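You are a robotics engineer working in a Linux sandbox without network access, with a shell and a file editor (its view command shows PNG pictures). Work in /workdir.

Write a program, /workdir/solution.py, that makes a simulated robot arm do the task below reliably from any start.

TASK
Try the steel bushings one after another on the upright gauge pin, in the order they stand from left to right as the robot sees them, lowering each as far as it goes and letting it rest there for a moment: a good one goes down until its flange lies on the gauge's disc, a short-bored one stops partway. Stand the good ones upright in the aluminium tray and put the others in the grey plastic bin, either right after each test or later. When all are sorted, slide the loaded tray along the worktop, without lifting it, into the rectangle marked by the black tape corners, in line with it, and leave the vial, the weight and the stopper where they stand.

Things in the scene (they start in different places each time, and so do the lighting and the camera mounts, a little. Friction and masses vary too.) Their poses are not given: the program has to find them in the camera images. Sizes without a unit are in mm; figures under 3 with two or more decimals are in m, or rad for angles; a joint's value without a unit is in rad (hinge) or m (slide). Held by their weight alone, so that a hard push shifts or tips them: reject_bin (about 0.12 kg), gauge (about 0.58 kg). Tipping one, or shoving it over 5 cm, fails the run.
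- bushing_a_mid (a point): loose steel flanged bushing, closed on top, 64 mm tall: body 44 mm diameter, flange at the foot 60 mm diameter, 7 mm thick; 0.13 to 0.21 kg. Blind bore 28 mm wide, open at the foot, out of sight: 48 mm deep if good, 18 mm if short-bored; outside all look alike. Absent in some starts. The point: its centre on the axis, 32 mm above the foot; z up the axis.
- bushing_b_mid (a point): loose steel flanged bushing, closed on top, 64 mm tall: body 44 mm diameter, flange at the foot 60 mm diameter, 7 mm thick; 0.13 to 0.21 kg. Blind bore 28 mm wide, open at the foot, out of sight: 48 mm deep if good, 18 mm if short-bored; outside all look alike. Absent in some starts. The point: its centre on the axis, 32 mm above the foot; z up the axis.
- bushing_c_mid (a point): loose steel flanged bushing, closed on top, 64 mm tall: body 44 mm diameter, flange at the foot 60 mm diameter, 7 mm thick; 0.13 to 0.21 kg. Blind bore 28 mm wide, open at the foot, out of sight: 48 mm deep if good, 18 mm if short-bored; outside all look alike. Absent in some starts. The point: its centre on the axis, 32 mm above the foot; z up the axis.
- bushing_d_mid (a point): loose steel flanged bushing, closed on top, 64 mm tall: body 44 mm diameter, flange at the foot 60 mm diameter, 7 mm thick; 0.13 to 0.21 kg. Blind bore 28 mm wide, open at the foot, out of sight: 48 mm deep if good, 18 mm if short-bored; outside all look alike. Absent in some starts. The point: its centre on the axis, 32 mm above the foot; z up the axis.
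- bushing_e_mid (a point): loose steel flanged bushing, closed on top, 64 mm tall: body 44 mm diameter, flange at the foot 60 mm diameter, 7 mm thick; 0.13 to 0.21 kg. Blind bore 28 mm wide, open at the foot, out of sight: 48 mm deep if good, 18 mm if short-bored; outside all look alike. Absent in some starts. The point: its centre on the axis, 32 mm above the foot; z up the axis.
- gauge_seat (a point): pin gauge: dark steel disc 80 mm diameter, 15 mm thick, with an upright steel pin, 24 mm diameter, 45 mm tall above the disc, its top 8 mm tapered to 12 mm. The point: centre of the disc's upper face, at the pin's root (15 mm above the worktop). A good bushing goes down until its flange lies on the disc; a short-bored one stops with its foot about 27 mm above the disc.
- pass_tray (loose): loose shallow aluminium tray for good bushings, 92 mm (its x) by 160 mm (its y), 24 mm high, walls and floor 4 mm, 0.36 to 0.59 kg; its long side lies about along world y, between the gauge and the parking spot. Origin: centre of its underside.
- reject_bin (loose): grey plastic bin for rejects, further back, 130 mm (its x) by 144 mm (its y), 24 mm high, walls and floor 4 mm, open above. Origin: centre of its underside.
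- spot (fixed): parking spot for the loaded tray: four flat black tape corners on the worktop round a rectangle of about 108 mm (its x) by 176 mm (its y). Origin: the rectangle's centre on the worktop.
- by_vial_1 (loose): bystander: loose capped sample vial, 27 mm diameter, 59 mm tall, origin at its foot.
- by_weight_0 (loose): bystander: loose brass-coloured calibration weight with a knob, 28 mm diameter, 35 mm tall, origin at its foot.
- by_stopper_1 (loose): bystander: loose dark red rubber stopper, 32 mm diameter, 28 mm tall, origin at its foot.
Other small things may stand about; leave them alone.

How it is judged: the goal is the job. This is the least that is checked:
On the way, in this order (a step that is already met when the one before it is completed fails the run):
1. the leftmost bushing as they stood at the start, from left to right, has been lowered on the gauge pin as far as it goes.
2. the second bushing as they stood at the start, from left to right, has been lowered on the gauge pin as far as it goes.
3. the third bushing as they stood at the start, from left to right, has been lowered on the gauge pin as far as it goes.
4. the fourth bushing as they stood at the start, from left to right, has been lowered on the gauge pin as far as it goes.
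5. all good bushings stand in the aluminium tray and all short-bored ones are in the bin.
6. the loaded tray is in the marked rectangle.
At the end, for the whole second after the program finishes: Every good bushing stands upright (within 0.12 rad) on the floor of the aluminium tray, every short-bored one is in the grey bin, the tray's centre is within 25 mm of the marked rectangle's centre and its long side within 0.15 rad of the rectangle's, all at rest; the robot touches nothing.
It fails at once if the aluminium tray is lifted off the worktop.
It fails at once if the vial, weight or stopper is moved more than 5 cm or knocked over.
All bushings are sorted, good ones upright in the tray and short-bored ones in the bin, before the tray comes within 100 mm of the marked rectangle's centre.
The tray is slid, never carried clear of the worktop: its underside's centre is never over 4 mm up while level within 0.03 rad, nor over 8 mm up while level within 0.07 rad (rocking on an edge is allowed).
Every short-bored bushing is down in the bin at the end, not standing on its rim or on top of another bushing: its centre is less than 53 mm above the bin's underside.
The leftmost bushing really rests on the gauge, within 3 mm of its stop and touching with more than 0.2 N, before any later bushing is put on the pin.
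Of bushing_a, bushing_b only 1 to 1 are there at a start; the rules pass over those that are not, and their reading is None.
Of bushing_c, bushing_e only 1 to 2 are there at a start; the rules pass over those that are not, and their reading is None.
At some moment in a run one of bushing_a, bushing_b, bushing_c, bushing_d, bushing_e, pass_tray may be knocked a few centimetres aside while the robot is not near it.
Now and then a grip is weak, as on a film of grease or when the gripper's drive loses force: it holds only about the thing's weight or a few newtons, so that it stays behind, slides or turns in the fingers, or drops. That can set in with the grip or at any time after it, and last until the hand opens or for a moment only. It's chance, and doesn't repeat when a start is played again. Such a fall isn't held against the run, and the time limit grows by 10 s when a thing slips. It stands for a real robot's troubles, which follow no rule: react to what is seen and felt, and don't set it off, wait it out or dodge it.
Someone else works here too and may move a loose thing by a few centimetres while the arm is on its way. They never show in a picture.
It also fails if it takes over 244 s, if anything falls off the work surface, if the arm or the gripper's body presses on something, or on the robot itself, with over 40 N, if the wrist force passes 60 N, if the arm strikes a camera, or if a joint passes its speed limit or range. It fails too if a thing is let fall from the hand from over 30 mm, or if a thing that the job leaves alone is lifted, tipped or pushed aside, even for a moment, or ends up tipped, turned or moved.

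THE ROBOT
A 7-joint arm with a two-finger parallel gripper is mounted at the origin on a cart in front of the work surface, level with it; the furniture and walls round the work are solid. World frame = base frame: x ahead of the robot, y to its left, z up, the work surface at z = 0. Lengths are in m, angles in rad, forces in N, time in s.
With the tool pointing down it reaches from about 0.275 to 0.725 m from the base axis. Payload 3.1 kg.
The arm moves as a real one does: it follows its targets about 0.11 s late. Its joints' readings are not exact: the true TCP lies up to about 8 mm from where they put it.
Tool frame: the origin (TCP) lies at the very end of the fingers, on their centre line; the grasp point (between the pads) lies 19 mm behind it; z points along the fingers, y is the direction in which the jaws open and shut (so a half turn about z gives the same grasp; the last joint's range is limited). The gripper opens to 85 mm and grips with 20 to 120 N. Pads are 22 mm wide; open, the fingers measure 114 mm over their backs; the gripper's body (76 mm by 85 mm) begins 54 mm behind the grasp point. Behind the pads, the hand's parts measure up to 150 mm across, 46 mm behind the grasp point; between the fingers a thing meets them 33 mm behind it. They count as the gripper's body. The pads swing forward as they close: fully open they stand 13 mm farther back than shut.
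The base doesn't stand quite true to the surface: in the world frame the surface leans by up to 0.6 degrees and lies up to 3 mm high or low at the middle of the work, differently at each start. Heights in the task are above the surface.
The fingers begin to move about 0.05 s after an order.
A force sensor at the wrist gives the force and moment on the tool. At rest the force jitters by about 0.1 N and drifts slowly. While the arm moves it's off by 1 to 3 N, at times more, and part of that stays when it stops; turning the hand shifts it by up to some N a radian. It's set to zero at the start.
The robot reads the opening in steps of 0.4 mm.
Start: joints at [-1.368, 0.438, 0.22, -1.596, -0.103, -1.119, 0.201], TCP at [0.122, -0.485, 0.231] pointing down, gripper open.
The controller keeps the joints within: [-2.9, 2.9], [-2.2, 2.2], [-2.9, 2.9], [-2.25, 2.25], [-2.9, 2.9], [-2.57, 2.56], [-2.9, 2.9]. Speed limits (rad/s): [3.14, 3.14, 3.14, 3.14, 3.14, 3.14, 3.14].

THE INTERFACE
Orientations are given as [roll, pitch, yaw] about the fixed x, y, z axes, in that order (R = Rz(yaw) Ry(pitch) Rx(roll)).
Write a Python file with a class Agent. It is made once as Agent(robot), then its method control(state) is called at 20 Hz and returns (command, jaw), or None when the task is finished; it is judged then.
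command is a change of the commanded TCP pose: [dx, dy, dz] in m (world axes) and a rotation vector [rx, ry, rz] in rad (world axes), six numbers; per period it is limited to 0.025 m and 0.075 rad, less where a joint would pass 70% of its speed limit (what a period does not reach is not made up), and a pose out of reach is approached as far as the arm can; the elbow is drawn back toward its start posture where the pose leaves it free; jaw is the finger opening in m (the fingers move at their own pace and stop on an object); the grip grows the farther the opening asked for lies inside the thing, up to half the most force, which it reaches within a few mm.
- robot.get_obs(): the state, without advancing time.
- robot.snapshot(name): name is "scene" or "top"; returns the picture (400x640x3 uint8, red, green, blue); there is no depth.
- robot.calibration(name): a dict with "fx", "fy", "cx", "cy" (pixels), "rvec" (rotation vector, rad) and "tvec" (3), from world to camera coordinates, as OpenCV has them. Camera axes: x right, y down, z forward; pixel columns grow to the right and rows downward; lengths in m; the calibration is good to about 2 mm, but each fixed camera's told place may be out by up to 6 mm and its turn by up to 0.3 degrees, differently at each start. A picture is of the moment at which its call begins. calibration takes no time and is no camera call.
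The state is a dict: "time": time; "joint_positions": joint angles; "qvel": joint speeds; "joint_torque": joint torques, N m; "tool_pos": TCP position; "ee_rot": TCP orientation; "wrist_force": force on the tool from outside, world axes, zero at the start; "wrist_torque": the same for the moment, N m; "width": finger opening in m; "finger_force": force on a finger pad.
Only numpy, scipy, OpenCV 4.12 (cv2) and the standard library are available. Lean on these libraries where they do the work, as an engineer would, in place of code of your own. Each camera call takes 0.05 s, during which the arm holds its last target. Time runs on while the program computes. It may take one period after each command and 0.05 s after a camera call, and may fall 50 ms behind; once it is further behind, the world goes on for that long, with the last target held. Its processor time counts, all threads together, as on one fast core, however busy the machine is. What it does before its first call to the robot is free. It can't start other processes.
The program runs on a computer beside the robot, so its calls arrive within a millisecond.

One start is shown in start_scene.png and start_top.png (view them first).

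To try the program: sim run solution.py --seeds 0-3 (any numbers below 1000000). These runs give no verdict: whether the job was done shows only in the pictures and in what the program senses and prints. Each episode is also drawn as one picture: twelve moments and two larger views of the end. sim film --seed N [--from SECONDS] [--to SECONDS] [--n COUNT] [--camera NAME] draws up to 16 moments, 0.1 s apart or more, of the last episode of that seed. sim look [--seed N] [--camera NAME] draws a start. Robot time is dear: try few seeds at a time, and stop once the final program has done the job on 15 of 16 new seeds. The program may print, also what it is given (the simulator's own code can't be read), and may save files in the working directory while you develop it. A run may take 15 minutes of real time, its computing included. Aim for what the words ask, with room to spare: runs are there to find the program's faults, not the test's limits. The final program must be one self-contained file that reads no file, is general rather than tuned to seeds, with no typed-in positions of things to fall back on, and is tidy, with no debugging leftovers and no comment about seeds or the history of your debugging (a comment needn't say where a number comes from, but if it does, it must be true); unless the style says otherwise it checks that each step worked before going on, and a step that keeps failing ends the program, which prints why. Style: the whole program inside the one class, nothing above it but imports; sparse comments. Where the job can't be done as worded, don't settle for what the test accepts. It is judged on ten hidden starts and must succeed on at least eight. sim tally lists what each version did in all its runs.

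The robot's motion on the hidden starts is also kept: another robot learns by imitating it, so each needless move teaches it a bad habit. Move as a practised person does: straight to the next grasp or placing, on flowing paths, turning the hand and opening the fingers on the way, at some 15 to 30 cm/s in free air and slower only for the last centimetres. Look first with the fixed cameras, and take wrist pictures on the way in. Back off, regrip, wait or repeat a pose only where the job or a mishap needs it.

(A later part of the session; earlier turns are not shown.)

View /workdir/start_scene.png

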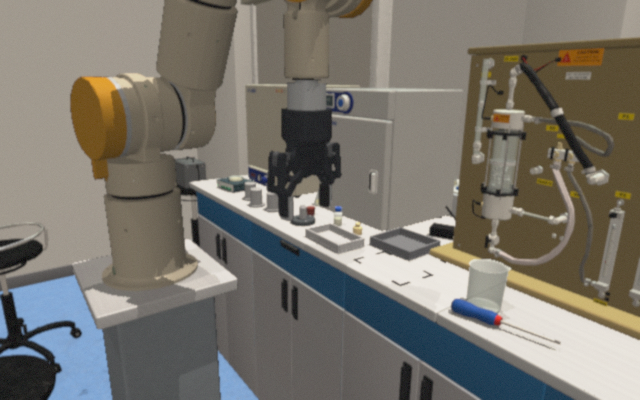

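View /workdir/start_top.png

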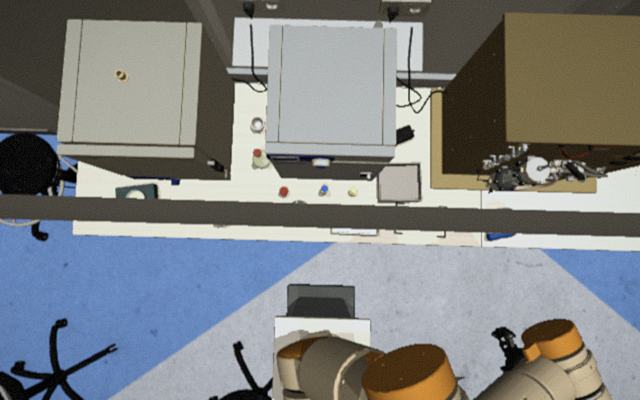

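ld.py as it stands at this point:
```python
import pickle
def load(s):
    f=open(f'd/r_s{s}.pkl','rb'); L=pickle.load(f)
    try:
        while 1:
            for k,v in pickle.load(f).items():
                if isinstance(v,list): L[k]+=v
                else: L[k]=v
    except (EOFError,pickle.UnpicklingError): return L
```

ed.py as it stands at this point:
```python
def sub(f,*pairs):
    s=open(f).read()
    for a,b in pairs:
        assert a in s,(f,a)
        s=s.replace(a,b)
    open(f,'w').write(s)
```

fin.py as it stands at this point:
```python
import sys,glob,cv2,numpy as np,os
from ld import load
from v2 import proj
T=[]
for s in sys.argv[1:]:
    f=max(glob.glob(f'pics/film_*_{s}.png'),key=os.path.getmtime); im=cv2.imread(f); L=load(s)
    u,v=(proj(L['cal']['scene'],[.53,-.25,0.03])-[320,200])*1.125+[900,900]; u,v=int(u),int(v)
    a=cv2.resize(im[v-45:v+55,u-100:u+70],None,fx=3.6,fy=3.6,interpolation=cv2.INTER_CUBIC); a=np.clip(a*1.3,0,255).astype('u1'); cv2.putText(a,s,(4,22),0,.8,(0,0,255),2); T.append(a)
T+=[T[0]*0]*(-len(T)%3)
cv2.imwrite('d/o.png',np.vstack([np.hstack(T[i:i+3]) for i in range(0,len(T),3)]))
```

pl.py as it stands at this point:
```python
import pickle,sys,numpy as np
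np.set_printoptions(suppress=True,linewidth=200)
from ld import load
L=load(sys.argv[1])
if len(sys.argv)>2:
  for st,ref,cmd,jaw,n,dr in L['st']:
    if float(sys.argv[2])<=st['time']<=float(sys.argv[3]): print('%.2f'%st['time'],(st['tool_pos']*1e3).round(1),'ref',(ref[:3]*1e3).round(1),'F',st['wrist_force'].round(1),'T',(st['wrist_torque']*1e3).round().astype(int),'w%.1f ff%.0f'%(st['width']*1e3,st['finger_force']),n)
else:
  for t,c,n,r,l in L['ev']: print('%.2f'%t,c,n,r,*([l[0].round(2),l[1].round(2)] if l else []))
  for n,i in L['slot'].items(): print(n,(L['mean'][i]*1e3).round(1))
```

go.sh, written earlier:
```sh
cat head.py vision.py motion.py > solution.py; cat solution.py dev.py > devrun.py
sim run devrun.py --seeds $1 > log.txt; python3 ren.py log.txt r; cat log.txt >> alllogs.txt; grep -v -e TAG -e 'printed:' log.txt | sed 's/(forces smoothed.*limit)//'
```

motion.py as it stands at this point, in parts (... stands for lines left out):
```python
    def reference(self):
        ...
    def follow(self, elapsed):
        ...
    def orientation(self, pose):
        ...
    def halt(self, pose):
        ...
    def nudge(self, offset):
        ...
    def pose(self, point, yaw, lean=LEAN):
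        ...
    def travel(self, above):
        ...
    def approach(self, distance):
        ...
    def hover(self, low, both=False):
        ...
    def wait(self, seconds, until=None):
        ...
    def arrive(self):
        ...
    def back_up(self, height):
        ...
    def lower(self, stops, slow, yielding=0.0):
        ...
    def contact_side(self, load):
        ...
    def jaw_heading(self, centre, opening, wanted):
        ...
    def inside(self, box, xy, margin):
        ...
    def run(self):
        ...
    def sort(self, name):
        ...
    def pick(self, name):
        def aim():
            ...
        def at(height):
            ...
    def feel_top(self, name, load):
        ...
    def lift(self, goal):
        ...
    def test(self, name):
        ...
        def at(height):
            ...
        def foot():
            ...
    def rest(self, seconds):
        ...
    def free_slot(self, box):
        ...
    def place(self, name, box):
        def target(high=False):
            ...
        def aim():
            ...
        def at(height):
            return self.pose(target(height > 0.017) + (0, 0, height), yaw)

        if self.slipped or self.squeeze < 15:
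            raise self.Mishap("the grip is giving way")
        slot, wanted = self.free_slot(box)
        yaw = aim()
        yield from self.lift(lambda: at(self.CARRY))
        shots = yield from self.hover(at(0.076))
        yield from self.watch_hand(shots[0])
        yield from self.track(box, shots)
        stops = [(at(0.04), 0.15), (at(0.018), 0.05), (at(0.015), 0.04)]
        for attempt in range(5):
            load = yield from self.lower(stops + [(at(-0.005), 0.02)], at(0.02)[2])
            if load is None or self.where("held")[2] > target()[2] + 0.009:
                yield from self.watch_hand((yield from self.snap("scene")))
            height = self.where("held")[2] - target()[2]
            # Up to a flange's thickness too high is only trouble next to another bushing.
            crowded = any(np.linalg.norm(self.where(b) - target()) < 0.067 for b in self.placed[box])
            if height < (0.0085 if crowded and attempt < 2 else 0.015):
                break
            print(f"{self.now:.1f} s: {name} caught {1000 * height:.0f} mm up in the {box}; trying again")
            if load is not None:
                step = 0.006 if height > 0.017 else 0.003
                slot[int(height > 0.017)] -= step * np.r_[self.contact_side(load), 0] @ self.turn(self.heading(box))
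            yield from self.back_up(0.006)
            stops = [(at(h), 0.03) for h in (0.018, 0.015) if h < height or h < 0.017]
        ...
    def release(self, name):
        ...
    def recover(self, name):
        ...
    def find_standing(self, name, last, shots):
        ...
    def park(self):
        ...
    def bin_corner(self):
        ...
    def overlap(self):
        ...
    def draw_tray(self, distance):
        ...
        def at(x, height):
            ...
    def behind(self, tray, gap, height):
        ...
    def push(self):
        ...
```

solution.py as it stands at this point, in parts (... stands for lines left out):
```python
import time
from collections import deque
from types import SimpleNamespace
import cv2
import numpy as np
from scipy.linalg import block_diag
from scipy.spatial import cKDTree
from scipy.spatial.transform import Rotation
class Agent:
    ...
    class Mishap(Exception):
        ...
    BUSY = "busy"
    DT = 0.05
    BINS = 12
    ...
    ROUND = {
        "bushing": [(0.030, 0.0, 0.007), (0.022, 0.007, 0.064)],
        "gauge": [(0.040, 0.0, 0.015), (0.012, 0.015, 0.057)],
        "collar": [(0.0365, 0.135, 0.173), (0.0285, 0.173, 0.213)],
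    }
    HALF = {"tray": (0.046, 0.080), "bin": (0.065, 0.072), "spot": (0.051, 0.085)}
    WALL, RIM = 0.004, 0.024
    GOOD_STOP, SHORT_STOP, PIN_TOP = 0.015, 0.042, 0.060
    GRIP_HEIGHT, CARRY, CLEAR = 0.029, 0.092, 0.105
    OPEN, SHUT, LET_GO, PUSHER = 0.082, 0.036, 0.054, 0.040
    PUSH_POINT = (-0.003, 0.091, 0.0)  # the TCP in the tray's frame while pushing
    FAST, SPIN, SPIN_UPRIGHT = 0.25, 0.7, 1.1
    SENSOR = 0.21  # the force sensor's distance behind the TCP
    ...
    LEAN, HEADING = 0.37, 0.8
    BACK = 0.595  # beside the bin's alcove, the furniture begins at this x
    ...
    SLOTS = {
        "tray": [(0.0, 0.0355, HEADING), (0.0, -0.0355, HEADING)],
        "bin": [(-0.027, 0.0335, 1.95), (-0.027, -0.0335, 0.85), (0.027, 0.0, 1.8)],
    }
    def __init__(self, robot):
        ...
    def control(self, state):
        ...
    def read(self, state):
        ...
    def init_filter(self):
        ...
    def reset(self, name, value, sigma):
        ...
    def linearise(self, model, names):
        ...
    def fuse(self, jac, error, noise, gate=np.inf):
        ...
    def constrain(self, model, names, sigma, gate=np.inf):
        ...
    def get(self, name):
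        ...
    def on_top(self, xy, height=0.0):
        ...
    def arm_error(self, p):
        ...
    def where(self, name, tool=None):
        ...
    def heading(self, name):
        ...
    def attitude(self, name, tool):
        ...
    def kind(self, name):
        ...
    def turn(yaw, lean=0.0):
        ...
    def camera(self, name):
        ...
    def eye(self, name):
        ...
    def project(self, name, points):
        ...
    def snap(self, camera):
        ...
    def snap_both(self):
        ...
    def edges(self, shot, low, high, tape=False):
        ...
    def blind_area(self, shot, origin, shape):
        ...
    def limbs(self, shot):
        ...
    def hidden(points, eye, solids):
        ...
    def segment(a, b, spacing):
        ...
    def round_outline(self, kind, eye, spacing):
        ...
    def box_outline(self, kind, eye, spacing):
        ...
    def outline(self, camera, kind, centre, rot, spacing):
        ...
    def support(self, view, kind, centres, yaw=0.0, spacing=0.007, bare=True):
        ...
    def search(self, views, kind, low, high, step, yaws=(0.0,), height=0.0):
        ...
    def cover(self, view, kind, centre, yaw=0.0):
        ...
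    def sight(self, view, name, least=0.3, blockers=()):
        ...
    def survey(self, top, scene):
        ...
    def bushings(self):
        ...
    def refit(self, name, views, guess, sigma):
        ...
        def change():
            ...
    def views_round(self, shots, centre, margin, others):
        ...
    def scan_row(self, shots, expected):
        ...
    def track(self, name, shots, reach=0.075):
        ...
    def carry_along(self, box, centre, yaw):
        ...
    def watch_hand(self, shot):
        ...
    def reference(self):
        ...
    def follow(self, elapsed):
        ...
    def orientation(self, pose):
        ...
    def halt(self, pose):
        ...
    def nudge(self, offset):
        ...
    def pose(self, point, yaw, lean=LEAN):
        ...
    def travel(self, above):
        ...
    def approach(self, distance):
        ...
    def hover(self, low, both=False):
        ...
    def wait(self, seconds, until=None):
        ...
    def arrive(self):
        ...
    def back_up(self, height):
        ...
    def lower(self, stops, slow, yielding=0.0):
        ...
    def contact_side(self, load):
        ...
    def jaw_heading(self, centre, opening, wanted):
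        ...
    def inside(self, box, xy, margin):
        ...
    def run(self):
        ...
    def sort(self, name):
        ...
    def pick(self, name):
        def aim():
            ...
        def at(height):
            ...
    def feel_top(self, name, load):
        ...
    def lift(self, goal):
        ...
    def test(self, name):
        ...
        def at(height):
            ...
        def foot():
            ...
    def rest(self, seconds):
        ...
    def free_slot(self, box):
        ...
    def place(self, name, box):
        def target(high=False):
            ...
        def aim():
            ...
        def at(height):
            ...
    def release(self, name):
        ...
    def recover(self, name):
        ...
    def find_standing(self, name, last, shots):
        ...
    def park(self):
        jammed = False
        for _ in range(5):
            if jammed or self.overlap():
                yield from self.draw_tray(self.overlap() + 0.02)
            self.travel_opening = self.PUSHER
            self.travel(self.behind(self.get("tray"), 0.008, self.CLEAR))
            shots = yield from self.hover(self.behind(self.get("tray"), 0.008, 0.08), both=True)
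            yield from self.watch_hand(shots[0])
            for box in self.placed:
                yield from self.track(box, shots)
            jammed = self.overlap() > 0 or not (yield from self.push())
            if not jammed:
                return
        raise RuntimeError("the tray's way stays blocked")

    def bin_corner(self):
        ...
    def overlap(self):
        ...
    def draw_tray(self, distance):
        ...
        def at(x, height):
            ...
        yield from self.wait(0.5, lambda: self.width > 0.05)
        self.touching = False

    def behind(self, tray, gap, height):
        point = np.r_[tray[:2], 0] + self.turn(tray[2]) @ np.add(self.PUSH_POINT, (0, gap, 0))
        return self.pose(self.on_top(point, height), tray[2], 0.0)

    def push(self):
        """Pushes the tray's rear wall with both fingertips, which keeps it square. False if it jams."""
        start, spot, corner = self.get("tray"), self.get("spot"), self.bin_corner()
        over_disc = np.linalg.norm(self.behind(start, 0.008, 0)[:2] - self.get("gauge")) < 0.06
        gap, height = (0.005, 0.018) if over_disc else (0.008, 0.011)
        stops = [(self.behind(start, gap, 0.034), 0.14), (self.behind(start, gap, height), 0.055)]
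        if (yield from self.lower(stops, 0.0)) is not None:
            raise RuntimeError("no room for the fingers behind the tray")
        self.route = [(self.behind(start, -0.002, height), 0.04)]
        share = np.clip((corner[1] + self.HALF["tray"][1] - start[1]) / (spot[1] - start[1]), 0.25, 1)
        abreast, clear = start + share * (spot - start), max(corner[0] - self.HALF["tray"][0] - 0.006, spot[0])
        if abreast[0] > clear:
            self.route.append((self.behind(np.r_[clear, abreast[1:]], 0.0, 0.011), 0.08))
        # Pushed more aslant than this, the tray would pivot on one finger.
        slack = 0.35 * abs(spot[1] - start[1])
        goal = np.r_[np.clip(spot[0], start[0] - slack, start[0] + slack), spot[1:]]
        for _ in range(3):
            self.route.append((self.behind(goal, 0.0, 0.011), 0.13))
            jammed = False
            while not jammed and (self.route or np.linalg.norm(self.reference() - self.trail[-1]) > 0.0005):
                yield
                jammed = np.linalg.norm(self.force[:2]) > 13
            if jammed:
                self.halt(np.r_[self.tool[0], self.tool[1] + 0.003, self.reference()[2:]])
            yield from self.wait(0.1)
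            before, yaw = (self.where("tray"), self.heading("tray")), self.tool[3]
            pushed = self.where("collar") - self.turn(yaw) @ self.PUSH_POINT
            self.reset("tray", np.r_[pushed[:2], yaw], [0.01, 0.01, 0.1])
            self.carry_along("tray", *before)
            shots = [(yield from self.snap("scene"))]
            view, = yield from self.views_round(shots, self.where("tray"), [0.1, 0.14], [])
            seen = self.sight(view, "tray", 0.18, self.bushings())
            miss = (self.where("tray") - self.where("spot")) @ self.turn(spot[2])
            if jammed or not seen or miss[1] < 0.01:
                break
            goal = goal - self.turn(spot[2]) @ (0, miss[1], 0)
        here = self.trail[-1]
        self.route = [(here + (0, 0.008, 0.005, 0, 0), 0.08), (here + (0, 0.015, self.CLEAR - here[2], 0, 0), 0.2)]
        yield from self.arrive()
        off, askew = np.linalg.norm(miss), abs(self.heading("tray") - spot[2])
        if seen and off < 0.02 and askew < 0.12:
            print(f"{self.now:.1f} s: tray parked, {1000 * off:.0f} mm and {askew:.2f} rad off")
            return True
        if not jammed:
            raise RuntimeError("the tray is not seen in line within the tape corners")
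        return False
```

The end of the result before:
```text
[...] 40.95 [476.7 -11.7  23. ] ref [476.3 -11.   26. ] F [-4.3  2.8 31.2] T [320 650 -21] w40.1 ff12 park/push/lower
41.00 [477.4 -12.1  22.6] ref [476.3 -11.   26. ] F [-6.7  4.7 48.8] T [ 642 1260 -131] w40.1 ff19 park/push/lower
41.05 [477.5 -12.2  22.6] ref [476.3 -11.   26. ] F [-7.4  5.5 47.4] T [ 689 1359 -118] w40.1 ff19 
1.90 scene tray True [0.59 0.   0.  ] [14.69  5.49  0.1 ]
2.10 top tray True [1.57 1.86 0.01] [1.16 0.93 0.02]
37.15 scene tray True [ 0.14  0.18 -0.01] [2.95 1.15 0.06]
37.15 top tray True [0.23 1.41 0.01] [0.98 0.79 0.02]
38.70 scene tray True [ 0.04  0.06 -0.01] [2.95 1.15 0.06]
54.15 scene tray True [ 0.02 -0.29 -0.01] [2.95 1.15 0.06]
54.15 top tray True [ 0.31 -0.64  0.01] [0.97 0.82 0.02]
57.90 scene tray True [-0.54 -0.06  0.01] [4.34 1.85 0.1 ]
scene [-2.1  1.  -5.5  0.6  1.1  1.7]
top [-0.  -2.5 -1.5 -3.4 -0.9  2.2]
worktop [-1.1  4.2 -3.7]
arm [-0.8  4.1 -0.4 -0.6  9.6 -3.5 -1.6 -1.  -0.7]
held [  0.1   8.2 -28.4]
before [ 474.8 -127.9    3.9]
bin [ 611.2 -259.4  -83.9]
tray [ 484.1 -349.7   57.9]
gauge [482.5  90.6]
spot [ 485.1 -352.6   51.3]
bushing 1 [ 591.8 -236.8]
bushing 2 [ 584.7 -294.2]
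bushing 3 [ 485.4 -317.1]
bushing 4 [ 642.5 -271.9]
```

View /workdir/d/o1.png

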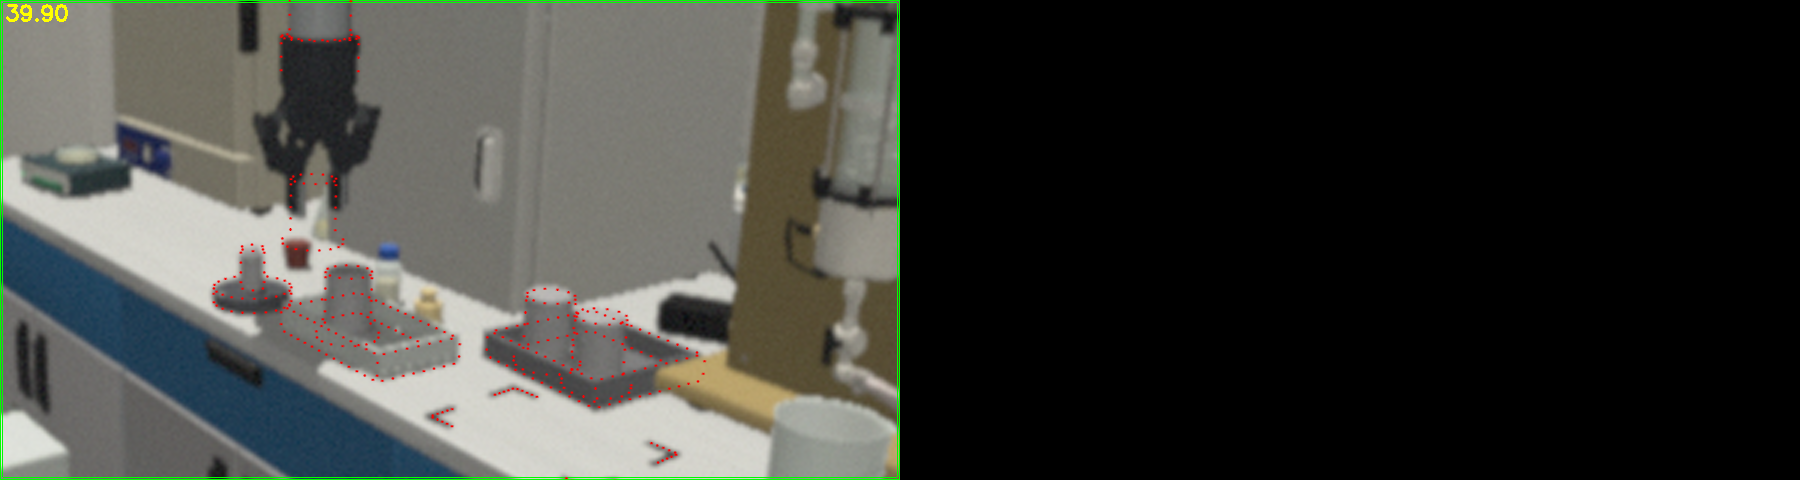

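```bash
cd /workdir; python3 - <<'E'
from ld import load
import numpy as np
np.set_printoptions(suppress=True,precision=1,linewidth=200)
exec(open('solution.py').read())
for s in [1,3,4,5,6,7,8,9,10,11,13,102,108,112]:
  L=load(s); a=Agent.__new__(Agent); a.calib=L['cal']; a.base={}
  S=L['st']; P=[x for x in S if x[4] in('park','park/push')]
  tp=P[0][0]['time'] if P else 99
  pre=[x for x in L['shots'] if x[0]<tp and x[1].camera=='scene']; post=[x for x in L['shots'] if x[0]>tp]
  h=[]
  for t,sh,m,sl in L['shots'][2:]:
    if t<tp:
      y=round(m[sl['tray']][1]*1e3,1)
      if not h or abs(h[-1]-y)>1.2: h.append(y)
  if not P: print(s,h,L['mean'][L['slot']['tray']]*1e3); continue
  a.mean,a.slot=post[0][2:]
  f0=P[0][0]['wrist_force'][1]; c=[x for x in P if x[0]['wrist_force'][1]-f0>1.5][0]; p=c[0]['tool_pos']; i=S.index(c) if 0 else 0
  y0=P[0][1]
  print(s,h,'used %.1f'%((y0[1]+a.arm_error(y0)[1]-.099)*1e3),'felt %.1f'%((p[1]+a.arm_error(p)[1]-.091)*1e3), 'gauge %.0f'%(a.get('gauge')[1]*1e3))
E
```

```text
1 [np.float64(-127.6)] used -127.7 felt -134.2 gauge 101
3 [np.float64(-105.7), np.float64(-100.8), np.float64(-72.5)] used -67.1 felt -73.9 gauge 76
4 [np.float64(-93.6), np.float64(-88.0)] used -88.6 felt -95.3 gauge 73
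5 [np.float64(-96.9)] used -112.8 felt -115.4 gauge 72
6 [np.float64(-97.9), np.float64(-100.1)] used -99.5 felt -106.4 gauge 82
7 [np.float64(-93.7), np.float64(-95.0)] used -95.1 felt -97.7 gauge 68
8 [np.float64(-127.8), np.float64(-126.6)] used -126.8 felt -126.2 gauge 75
9 [np.float64(-105.8), np.float64(-107.2), np.float64(-108.7), np.float64(-70.8)] used -70.8 felt -73.6 gauge 93
10 [np.float64(-108.3), np.float64(-109.7), np.float64(-110.9)] used -110.4 felt -113.0 gauge 99
11 [np.float64(-104.0)] used -102.2 felt -101.9 gauge 81
13 [np.float64(-110.0), np.float64(-111.4), np.float64(-112.7)] used -113.4 felt -112.9 gauge 48
102 [np.float64(-135.8), np.float64(-138.1), np.float64(-136.2), np.float64(-134.9)] used -136.2 felt -133.2 gauge 84
108 [np.float64(-108.7), np.float64(-107.3)] [ 476.8 -107.3  -36.7]
112 [np.float64(-125.8), np.float64(-128.0)] used -118.2 felt -121.0 gauge 91
```

```bash
cd /workdir; python3 - <<'E'
from ed import sub
sub('motion.py',
('''        start, spot, corner = self.get("tray"), self.get("spot"), self.bin_corner()
        over_disc = np.linalg.norm(self.behind(start, 0.008, 0)[:2] - self.get("gauge")) < 0.06
        gap, height = (0.005, 0.018) if over_disc else (0.008, 0.011)
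        stops = [(self.behind(start, gap, 0.034), 0.14), (self.behind(start, gap, height), 0.055)]
        if (yield from self.lower(stops, 0.0)) is not None:
            raise RuntimeError("no room for the fingers behind the tray")
        self.route = [(self.behind(start, -0.002, height), 0.04)]
''','''        height = yield from self.get_behind()
        start, spot, corner = self.get("tray"), self.get("spot"), self.bin_corner()
        self.route = [(self.behind(start, -0.002, height), 0.05)]
'''),
('''    def push(self):
''','''    def get_behind(self):
        """Lowers the fingertips between the tray and the gauge, and returns their height."""
        for _ in range(3):
            tray = self.get("tray")
            room = self.get("gauge")[1] - self.behind(tray, 0.0, 0.0)[1]
            gap = np.clip(room - 0.032, 0.005, 0.016)
            height = 0.018 if room - gap < 0.06 else 0.011
            stops = [(self.behind(tray, gap, 0.036), 0.14), (self.behind(tray, gap, height), 0.045)]
            if (yield from self.lower(stops, 0.0)) is None:
                return height
            print(f"{self.now:.1f} s: the fingers landed on the tray's rim; moving back")
            self.reset("tray", tray + (0, 0.008, 0), [0.003, 0.003, 0.02])
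            yield from self.back_up(0.006)
        raise RuntimeError("no room for the fingers behind the tray")

    def push(self):
'''),
('''self.behind(self.get("tray"), 0.008, self.CLEAR)''','''self.behind(self.get("tray"), 0.016, self.CLEAR)'''),
('''self.behind(self.get("tray"), 0.008, 0.08)''','''self.behind(self.get("tray"), 0.016, 0.08)'''))
E
cat head.py vision.py motion.py > solution.py; sed -n '/def lower/,/def contact_side/p;/def park/,$p' solution.py
```

```text
    def lower(self, stops, slow, yielding=0.0):
        """Goes down through (pose, speed) stops, feeling finely below the height `slow`.

        Returns the force and moment that stopped the hand, or None.
        """
        first = stops[0][0]
        self.route = [(np.r_[first[:2], max(first[2], self.trail[-1][2]), first[3:]], 0.12)] + list(stops)
        recent = deque([np.r_[self.force, self.torque]] * 4, maxlen=4)
        while self.route or self.reference()[2] > stops[-1][0][2] + 0.0005:
            yield
            load = np.r_[self.force, self.torque] - np.mean(recent, 0)
            if load[2] > (3.0 if self.tool[2] < slow else 7.0):
                self.touching = True
                here = self.reference()
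                self.halt(np.r_[here[:2], self.tool[2] + (0.0 if self.tool[2] < slow else 0.003), here[3:]])
                for _ in range(2):
                    yield
                    load += np.r_[self.force, self.torque] - np.mean(recent, 0)
                return load / 3
            side = np.linalg.norm(load[:2])
            if self.tool[2] > slow:
                recent.append(np.r_[self.force, self.torque])
            elif side > 1.5:
                self.nudge(np.r_[load[:2] / side * min(yielding * (side - 1.5), 0.001), 0])
        return None

    def contact_side(self, load):
    def park(self):
        jammed = False
        for _ in range(5):
            if jammed or self.overlap():
                yield from self.draw_tray(self.overlap() + 0.02)
            self.travel_opening = self.PUSHER
            self.travel(self.behind(self.get("tray"), 0.016, self.CLEAR))
            shots = yield from self.hover(self.behind(self.get("tray"), 0.016, 0.08), both=True)
            yield from self.watch_hand(shots[0])
            for box in self.placed:
                yield from self.track(box, shots)
            jammed = self.overlap() > 0 or not (yield from self.push())
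            if not jammed:
                return
        raise RuntimeError("the tray's way stays blocked")

    def bin_corner(self):
        return self.where("bin") + self.turn(self.heading("bin")) @ (np.r_[self.HALF["bin"], 0] * (-1, 1, 0))

    def overlap(self):
        """How far the bin reaches into the tray's lane, if too close ahead to steer round."""
        x, y, _ = (self.bin_corner() - self.where("tray")) @ self.turn(self.heading("tray"))
        depth, ahead = self.HALF["tray"][0] + 0.003 - x, -y - self.HALF["tray"][1]
        return depth if ahead > -0.006 and depth > 0.25 * max(ahead, 0) else 0.0

    def draw_tray(self, distance):
        """Draws the tray towards the robot, with the leading bushing in it for a handle."""
        def at(x, height):
            return self.pose(centre + self.turn(yaw) @ (x, y, self.WALL + height), self.trail[-1][3])

        if not self.placed["tray"]:
            raise RuntimeError("the bin blocks the empty tray")
        print(f"{self.now:.1f} s: drawing the tray clear of the bin")
        name = min(self.placed["tray"], key=lambda b: self.get(b)[1])
        try:
            yield from self.pick(name)
            centre, yaw = self.where("tray"), self.heading("tray")
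            y = (self.where(name) - centre) @ self.turn(yaw)[:, 1] if len(self.placed["tray"]) > 1 else -0.01
            self.route = [(self.trail[-1] + (0, 0, 0.004, 0, 0), 0.05), (at(-0.005, 0.004), 0.1),
                          (at(-0.012 - distance, 0.004), 0.06)]
            yield from self.arrive()
            yield from self.lower([(at(-0.009 - distance, -0.005), 0.02)], at(0, 0.01)[2])
        except self.Mishap as reason:
            print(f"{self.now:.1f} s: trouble with {name}: {reason}")
            self.placed["tray"].remove(name)
            yield from self.recover(name)
            self.placed["tray"].append(name)
            return
        self.reset("tray", np.r_[centre[:2] - 0.9 * distance * self.turn(yaw)[:2, 0], yaw], [0.01, 0.01, 0.1])
        self.carry_along("tray", centre, yaw)
        self.release(name)
        yield from self.wait(0.5, lambda: self.width > 0.05)
        self.touching = False

    def behind(self, tray, gap, height):
        point = np.r_[tray[:2], 0] + self.turn(tray[2]) @ np.add(self.PUSH_POINT, (0, gap, 0))
        return self.pose(self.on_top(point, height), tray[2], 0.0)

    def get_behind(self):
        """Lowers the fingertips between the tray and the gauge, and returns their height."""
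        for _ in range(3):
            tray = self.get("tray")
            room = self.get("gauge")[1] - self.behind(tray, 0.0, 0.0)[1]
            gap = np.clip(room - 0.032, 0.005, 0.016)
            height = 0.018 if room - gap < 0.06 else 0.011
            stops = [(self.behind(tray, gap, 0.036), 0.14), (self.behind(tray, gap, height), 0.045)]
            if (yield from self.lower(stops, 0.0)) is None:
                return height
            print(f"{self.now:.1f} s: the fingers landed on the tray's rim; moving back")
            self.reset("tray", tray + (0, 0.008, 0), [0.003, 0.003, 0.02])
            yield from self.back_up(0.006)
        raise RuntimeError("no room for the fingers behind the tray")

    def push(self):
        """Pushes the tray's rear wall with both fingertips, which keeps it square. False if it jams."""
        height = yield from self.get_behind()
        start, spot, corner = self.get("tray"), self.get("spot"), self.bin_corner()
        self.route = [(self.behind(start, -0.002, height), 0.05)]
        share = np.clip((corner[1] + self.HALF["tray"][1] - start[1]) / (spot[1] - start[1]), 0.25, 1)
        abreast, clear = start + share * (spot - start), max(corner[0] - self.HALF["tray"][0] - 0.006, spot[0])
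        if abreast[0] > clear:
            self.route.append((self.behind(np.r_[clear, abreast[1:]], 0.0, 0.011), 0.08))
        # Pushed more aslant than this, the tray would pivot on one finger.
        slack = 0.35 * abs(spot[1] - start[1])
        goal = np.r_[np.clip(spot[0], start[0] - slack, start[0] + slack), spot[1:]]
        for _ in range(3):
            self.route.append((self.behind(goal, 0.0, 0.011), 0.13))
            jammed = False
            while not jammed and (self.route or np.linalg.norm(self.reference() - self.trail[-1]) > 0.0005):
                yield
                jammed = np.linalg.norm(self.force[:2]) > 13
            if jammed:
                self.halt(np.r_[self.tool[0], self.tool[1] + 0.003, self.reference()[2:]])
            yield from self.wait(0.1)
            before, yaw = (self.where("tray"), self.heading("tray")), self.tool[3]
            pushed = self.where("collar") - self.turn(yaw) @ self.PUSH_POINT
            self.reset("tray", np.r_[pushed[:2], yaw], [0.01, 0.01, 0.1])
            self.carry_along("tray", *before)
            shots = [(yield from self.snap("scene"))]
            view, = yield from self.views_round(shots, self.where("tray"), [0.1, 0.14], [])
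            seen = self.sight(view, "tray", 0.18, self.bushings())
            miss = (self.where("tray") - self.where("spot")) @ self.turn(spot[2])
            if jammed or not seen or miss[1] < 0.01:
                break
            goal = goal - self.turn(spot[2]) @ (0, miss[1], 0)
        here = self.trail[-1]
        self.route = [(here + (0, 0.008, 0.005, 0, 0), 0.08), (here + (0, 0.015, self.CLEAR - here[2], 0, 0), 0.2)]
        yield from self.arrive()
        off, askew = np.linalg.norm(miss), abs(self.heading("tray") - spot[2])
        if seen and off < 0.02 and askew < 0.12:
            print(f"{self.now:.1f} s: tray parked, {1000 * off:.0f} mm and {askew:.2f} rad off")
            return True
        if not jammed:
            raise RuntimeError("the tray is not seen in line within the tape corners")
        return False
```

```bash
cd /workdir; python3 - <<'E'
from ld import load
import numpy as np
exec(open('solution.py').read())
for s in [0,1,3,4,5,6,7,8,9,10,11,20,43,100,102,108,112,12,13]:
  L=load(s); a=Agent.__new__(Agent); a.calib=L['cal']; a.base={}; S=L['st']; out=[]
  for i in range(len(S)-1):
    if 'place/lower' in S[i][4] and 'place/lower' not in S[i+1][4]:
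      st=S[i+1][0]; pre=[x for x in L['shots'] if x[0]<st['time']-.1][-1]; a.mean,a.slot=pre[2:]; a.read(st)
      p=a.where('held'); out.append('%s%.1f'%('b' if p[0]>.54 else 't',(p[2]-a.on_top(p)[2])*1e3))
  print(s,*out)
E
```

```text
0 b6.3 b5.3 t4.3
1 t3.4 b3.6 t4.8
3 t3.0 b0.6 t2.0
4 t4.2 t4.4 b1.8
5 b2.1 b4.5 t4.4 b5.1
6 b1.2 b3.6 t7.0 b3.5
7 t4.2 b4.1 t4.5 b6.1
8 t2.7 b1.2 t4.0 b5.8
9 b3.2 b3.8 t4.1
10 t4.3 b0.8 t4.0
11 t3.2 t3.8 b4.0
20 b14.4 b4.3 t3.6
43 t8.8 b4.8 t4.7 b6.3
100 t3.7 t4.0 b3.2
102 t-1.2 b-1.9 t4.8 b6.5
108 b2.4 t3.1 b5.4
112 b2.2 b4.0 t3.6 b5.3
12 b21.6 b22.2 b21.5 b4.3 b4.5 t16.0 b8.5 b11.5 b10.8
13 b20.8 b23.4 b4.8 t4.4 b16.7
```

```bash
cd /workdir; python3 - <<'E'
from ed import sub
sub('motion.py',
("height = 0.018 if room - gap < 0.06 else 0.011","height = 0.015 if room - gap < 0.06 else 0.011"),
('''            if load is not None:
                step = 0.006 if height > 0.017 else 0.003
                slot[int(height > 0.017)] -= step * np.r_[self.contact_side(load), 0] @ self.turn(self.heading(box))
            yield from self.back_up(0.006)
''','''            side = np.zeros(3) if load is None else np.r_[self.contact_side(load), 0]
            on_rim = int(height > 0.017)
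            slot[on_rim] -= (0.006 if on_rim else 0.002) * side @ self.turn(self.heading(box))
            yield from self.back_up(0.006)
            if not on_rim:
                # Nudge the neighbour's flange out from under it.
                self.route = [(self.trail[-1] + np.r_[0.012 * side, 0, 0], 0.04)]
                yield from self.wait(0.75, lambda: np.linalg.norm(self.force[:2]) > 10)
'''))
E
bash go.sh 104,108; python3 fin.py 104 108; python3 pl.py 104 50.4 54 | awk 'NR%2==0'
```

View /workdir/d/o.png

```text
seed 104: ran (65.25 s)
  peaks : {'wrist_N': 26.99, 'joint_speed': 0.56}; upsets: ['bushing_b knocked at 25.2 s']
    6.7 s: trouble with bushing 1: it slipped out of the fingers
    13.9 s: bushing 1 is short-bored
    26.9 s: bushing 1 has moved by 49 mm
    27.1 s: bushing 2 is short-bored
    40.4 s: bushing 3 is good
    50.1 s: bushing 2 has moved by 22 mm
    50.2 s: bushing 4 is short-bored
    54.0 s: bushing 4 caught 12 mm up in the bin; trying again
    64.0 s: tray parked, 2 mm and 0.00 rad off
seed 108: ran (52.4 s)
  peaks : {'wrist_N': 32.52, 'joint_speed': 0.58}; upsets: ['gauge was moved 27 mm at 2.7 s']
    8.2 s: gauge has moved by 26 mm
    10.7 s: bushing 1 is short-bored
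    24.1 s: bushing 2 is good
    33.6 s: trouble with bushing 3: the grip is giving way
    40.2 s: bushing 3 is short-bored
    46.3 s: bin has moved by 10 mm
    51.1 s: tray parked, 3 mm and 0.00 rad off
seed 104 drawn, picture: /workdir/pics/film_72_104.png
seed 108 drawn, picture: /workdir/pics/film_72_108.png
2 run
50.45 [503.1  58.3  74.9] ref [505.2  60.3  98.2] F [-1.6 -0.3 -3.7] T [673 284  53] w42.6 ff61 sort/place/lift/snap/snap
50.60 [502.1  58.4  97. ] ref [505.3  48.4 116.9] F [-0.4 -1.1  1.2] T [208 248 -15] w42.6 ff61 sort/place/hover/approach
50.70 [505.9  58.6 110.6] ref [505.5  30.1 120.1] F [-0.3  2.4 -2.1] T [500 325  54] w42.6 ff61 sort/place/hover/approach
50.80 [506.8  43.9 120. ] ref [505.7   8.6 120.3] F [ 0.3  2.5 -0.9] T [352 380  20] w42.6 ff61 sort/place/hover/approach
50.90 [505.8  22.3 121.4] ref [505.9 -13.1 120.3] F [ 1.2  0.1 -2. ] T [287 360   0] w42.6 ff61 sort/place/hover/approach
51.00 [504.9  -0.7 120.8] ref [506.1 -34.9 120.3] F [-0.5 -0.1 -1.4] T [238 381  -4] w42.6 ff61 sort/place/hover/approach
51.10 [505.  -22.7 120.6] ref [506.3 -56.6 120.3] F [-0.1 -1.2 -1. ] T [214 398  -3] w42.6 ff61 sort/place/hover/approach
51.20 [505.  -44.5 120.4] ref [506.6 -78.4 120.3] F [-0.6 -0.6 -0.4] T [205 411   0] w42.6 ff61 sort/place/hover/approach
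51.30 [505.  -66.2 120.2] ref [ 506.8 -100.1  120.3] F [ 0.3  0.  -0.3] T [168 418 -15] w42.6 ff61 sort/place/hover/approach
51.40 [505.  -87.8 119.9] ref [ 507.  -121.7  120.3] F [-0.2  0.8 -1.3] T [137 423   5] w42.6 ff61 sort/place/hover/approach
51.50 [ 505.4 -109.2  119.8] ref [ 507.2 -142.2  120.3] F [-1.1  0.3 -1. ] T [ 78 494 -19] w42.6 ff61 sort/place/hover/approach
51.60 [ 507.5 -129.9  120.5] ref [ 507.4 -160.1  120.3] F [ 0.   0.7 -0.8] T [ 79 421   8] w42.6 ff61 sort/place/hover/approach
51.70 [ 507.6 -150.4  120.7] ref [ 508.2 -175.1  120.3] F [-0.1 -0.7 -1. ] T [ 20 437 -19] w42.6 ff61 sort/place/hover/approach
51.80 [ 507.4 -167.7  120.6] ref [ 513.2 -186.3  120.3] F [-0.3 -0.4 -1.2] T [-50 379 -24] w42.6 ff61 sort/place/hover/approach
51.90 [ 505.6 -180.3  118.6] ref [ 525.2 -193.9  120.3] F [-1.5  0.  -2.4] T [ 14 658   3] w42.6 ff61 sort/place/hover/approach
52.00 [ 515.  -191.   121.8] ref [ 542.1 -199.6  120.3] F [-2.3 -0.6 -0.6] T [-51 448 -11] w42.6 ff61 sort/place/hover/approach
52.10 [ 530.  -197.7  122.2] ref [ 560.  -205.1  120.3] F [-0.8  0.2 -0.3] T [-77 472 -10] w42.6 ff61 sort/place/hover/approach
52.20 [ 547.7 -202.8  121.6] ref [ 577.3 -210.5  120.2] F [-0.2  0.4 -3.1] T [-71 444   1] w42.6 ff61 sort/place/hover/wait
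52.30 [ 565.6 -208.   121.1] ref [ 590.1 -214.4  119. ] F [-0.7  0.1 -1.8] T [-126  413   -2] w42.6 ff61 sort/place/hover/wait
52.40 [ 581.4 -212.8  120.1] ref [ 596.3 -216.3  112.8] F [-0.7  0.6 -1.7] T [-156  341  -23] w42.6 ff61 sort/place/track/search
52.55 [ 594.  -216.2  115.9] ref [ 596.3 -216.4  106.9] F [-0.7  0.5 -1.4] T [-172  443   -5] w42.6 ff61 sort/place/lower
52.65 [ 592.4 -217.3  109.7] ref [ 596.1 -216.7   98.7] F [-0.9 -0.2 -1.2] T [-166  529   12] w42.6 ff61 sort/place/lower
52.75 [ 593.2 -217.9  103.1] ref [ 595.8 -216.9   86.6] F [-0.8  0.2 -0.9] T [-164  416   -2] w42.6 ff61 sort/place/lower
52.85 [ 595.4 -217.3   93.8] ref [ 595.7 -217.    73.9] F [ 0.1  0.  -1.1] T [-159  375   -2] w42.6 ff61 sort/place/lower
52.95 [ 595.  -216.5   80.4] ref [ 595.7 -217.    65. ] F [ 0.8  0.2 -0.9] T [-168  420   -3] w42.6 ff61 sort/place/lower
53.05 [ 594.6 -215.9   68.6] ref [ 595.7 -217.    59.2] F [-0.8 -0.5 -1.8] T [-174  443    5] w42.6 ff61 sort/place/lower
53.15 [ 595.6 -215.6   61.8] ref [ 595.7 -217.    54.2] F [ 0.2  0.3 -1.6] T [-167  432    9] w42.6 ff61 sort/place/lower
53.25 [ 596.9 -216.2   58. ] ref [ 595.5 -216.9   49.4] F [ 0.2  0.2 -0.7] T [-164  403  -11] w42.6 ff61 sort/place/lower
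53.35 [ 597.  -216.8   53.6] ref [ 594.8 -216.5   45.3] F [-0.5 -0.1 -1.7] T [-179  405   -2] w42.6 ff61 sort/place/lower
53.45 [ 596.  -216.6   48.6] ref [ 594.1 -216.1   42.3] F [-0.5  0.1 -2.2] T [-167  419   -4] w42.6 ff61 sort/place/lower
53.55 [ 595.1 -216.    44.7] ref [ 593.8 -215.9   40.1] F [ 0.8  0.1 -1.6] T [-179  172  -35] w42.6 ff61 sort/place/lower
53.65 [ 594.6 -215.7   42.3] ref [ 593.7 -215.9   38.1] F [ 0.7  0.4 -1.6] T [-164  190  -24] w42.6 ff61 sort/place/lower
53.75 [ 594.4 -215.8   40.2] ref [ 593.7 -215.9   36.1] F [ 0.9  0.2 -0.8] T [-154  179  -26] w42.6 ff61 sort/place/lower
53.85 [ 595.8 -216.8   39.5] ref [ 593.7 -215.9   39.7] F [-4.1  1.1 19. ] T [ 448 -581  165] w42.6 ff63 sort/place/lower
53.95 [ 596.4 -216.7   39.8] ref [ 593.7 -215.9   40.2] F [-2.1 -0.8 10.8] T [-152 -224  -45] w42.6 ff62 sort/place/back_up/arrive
```

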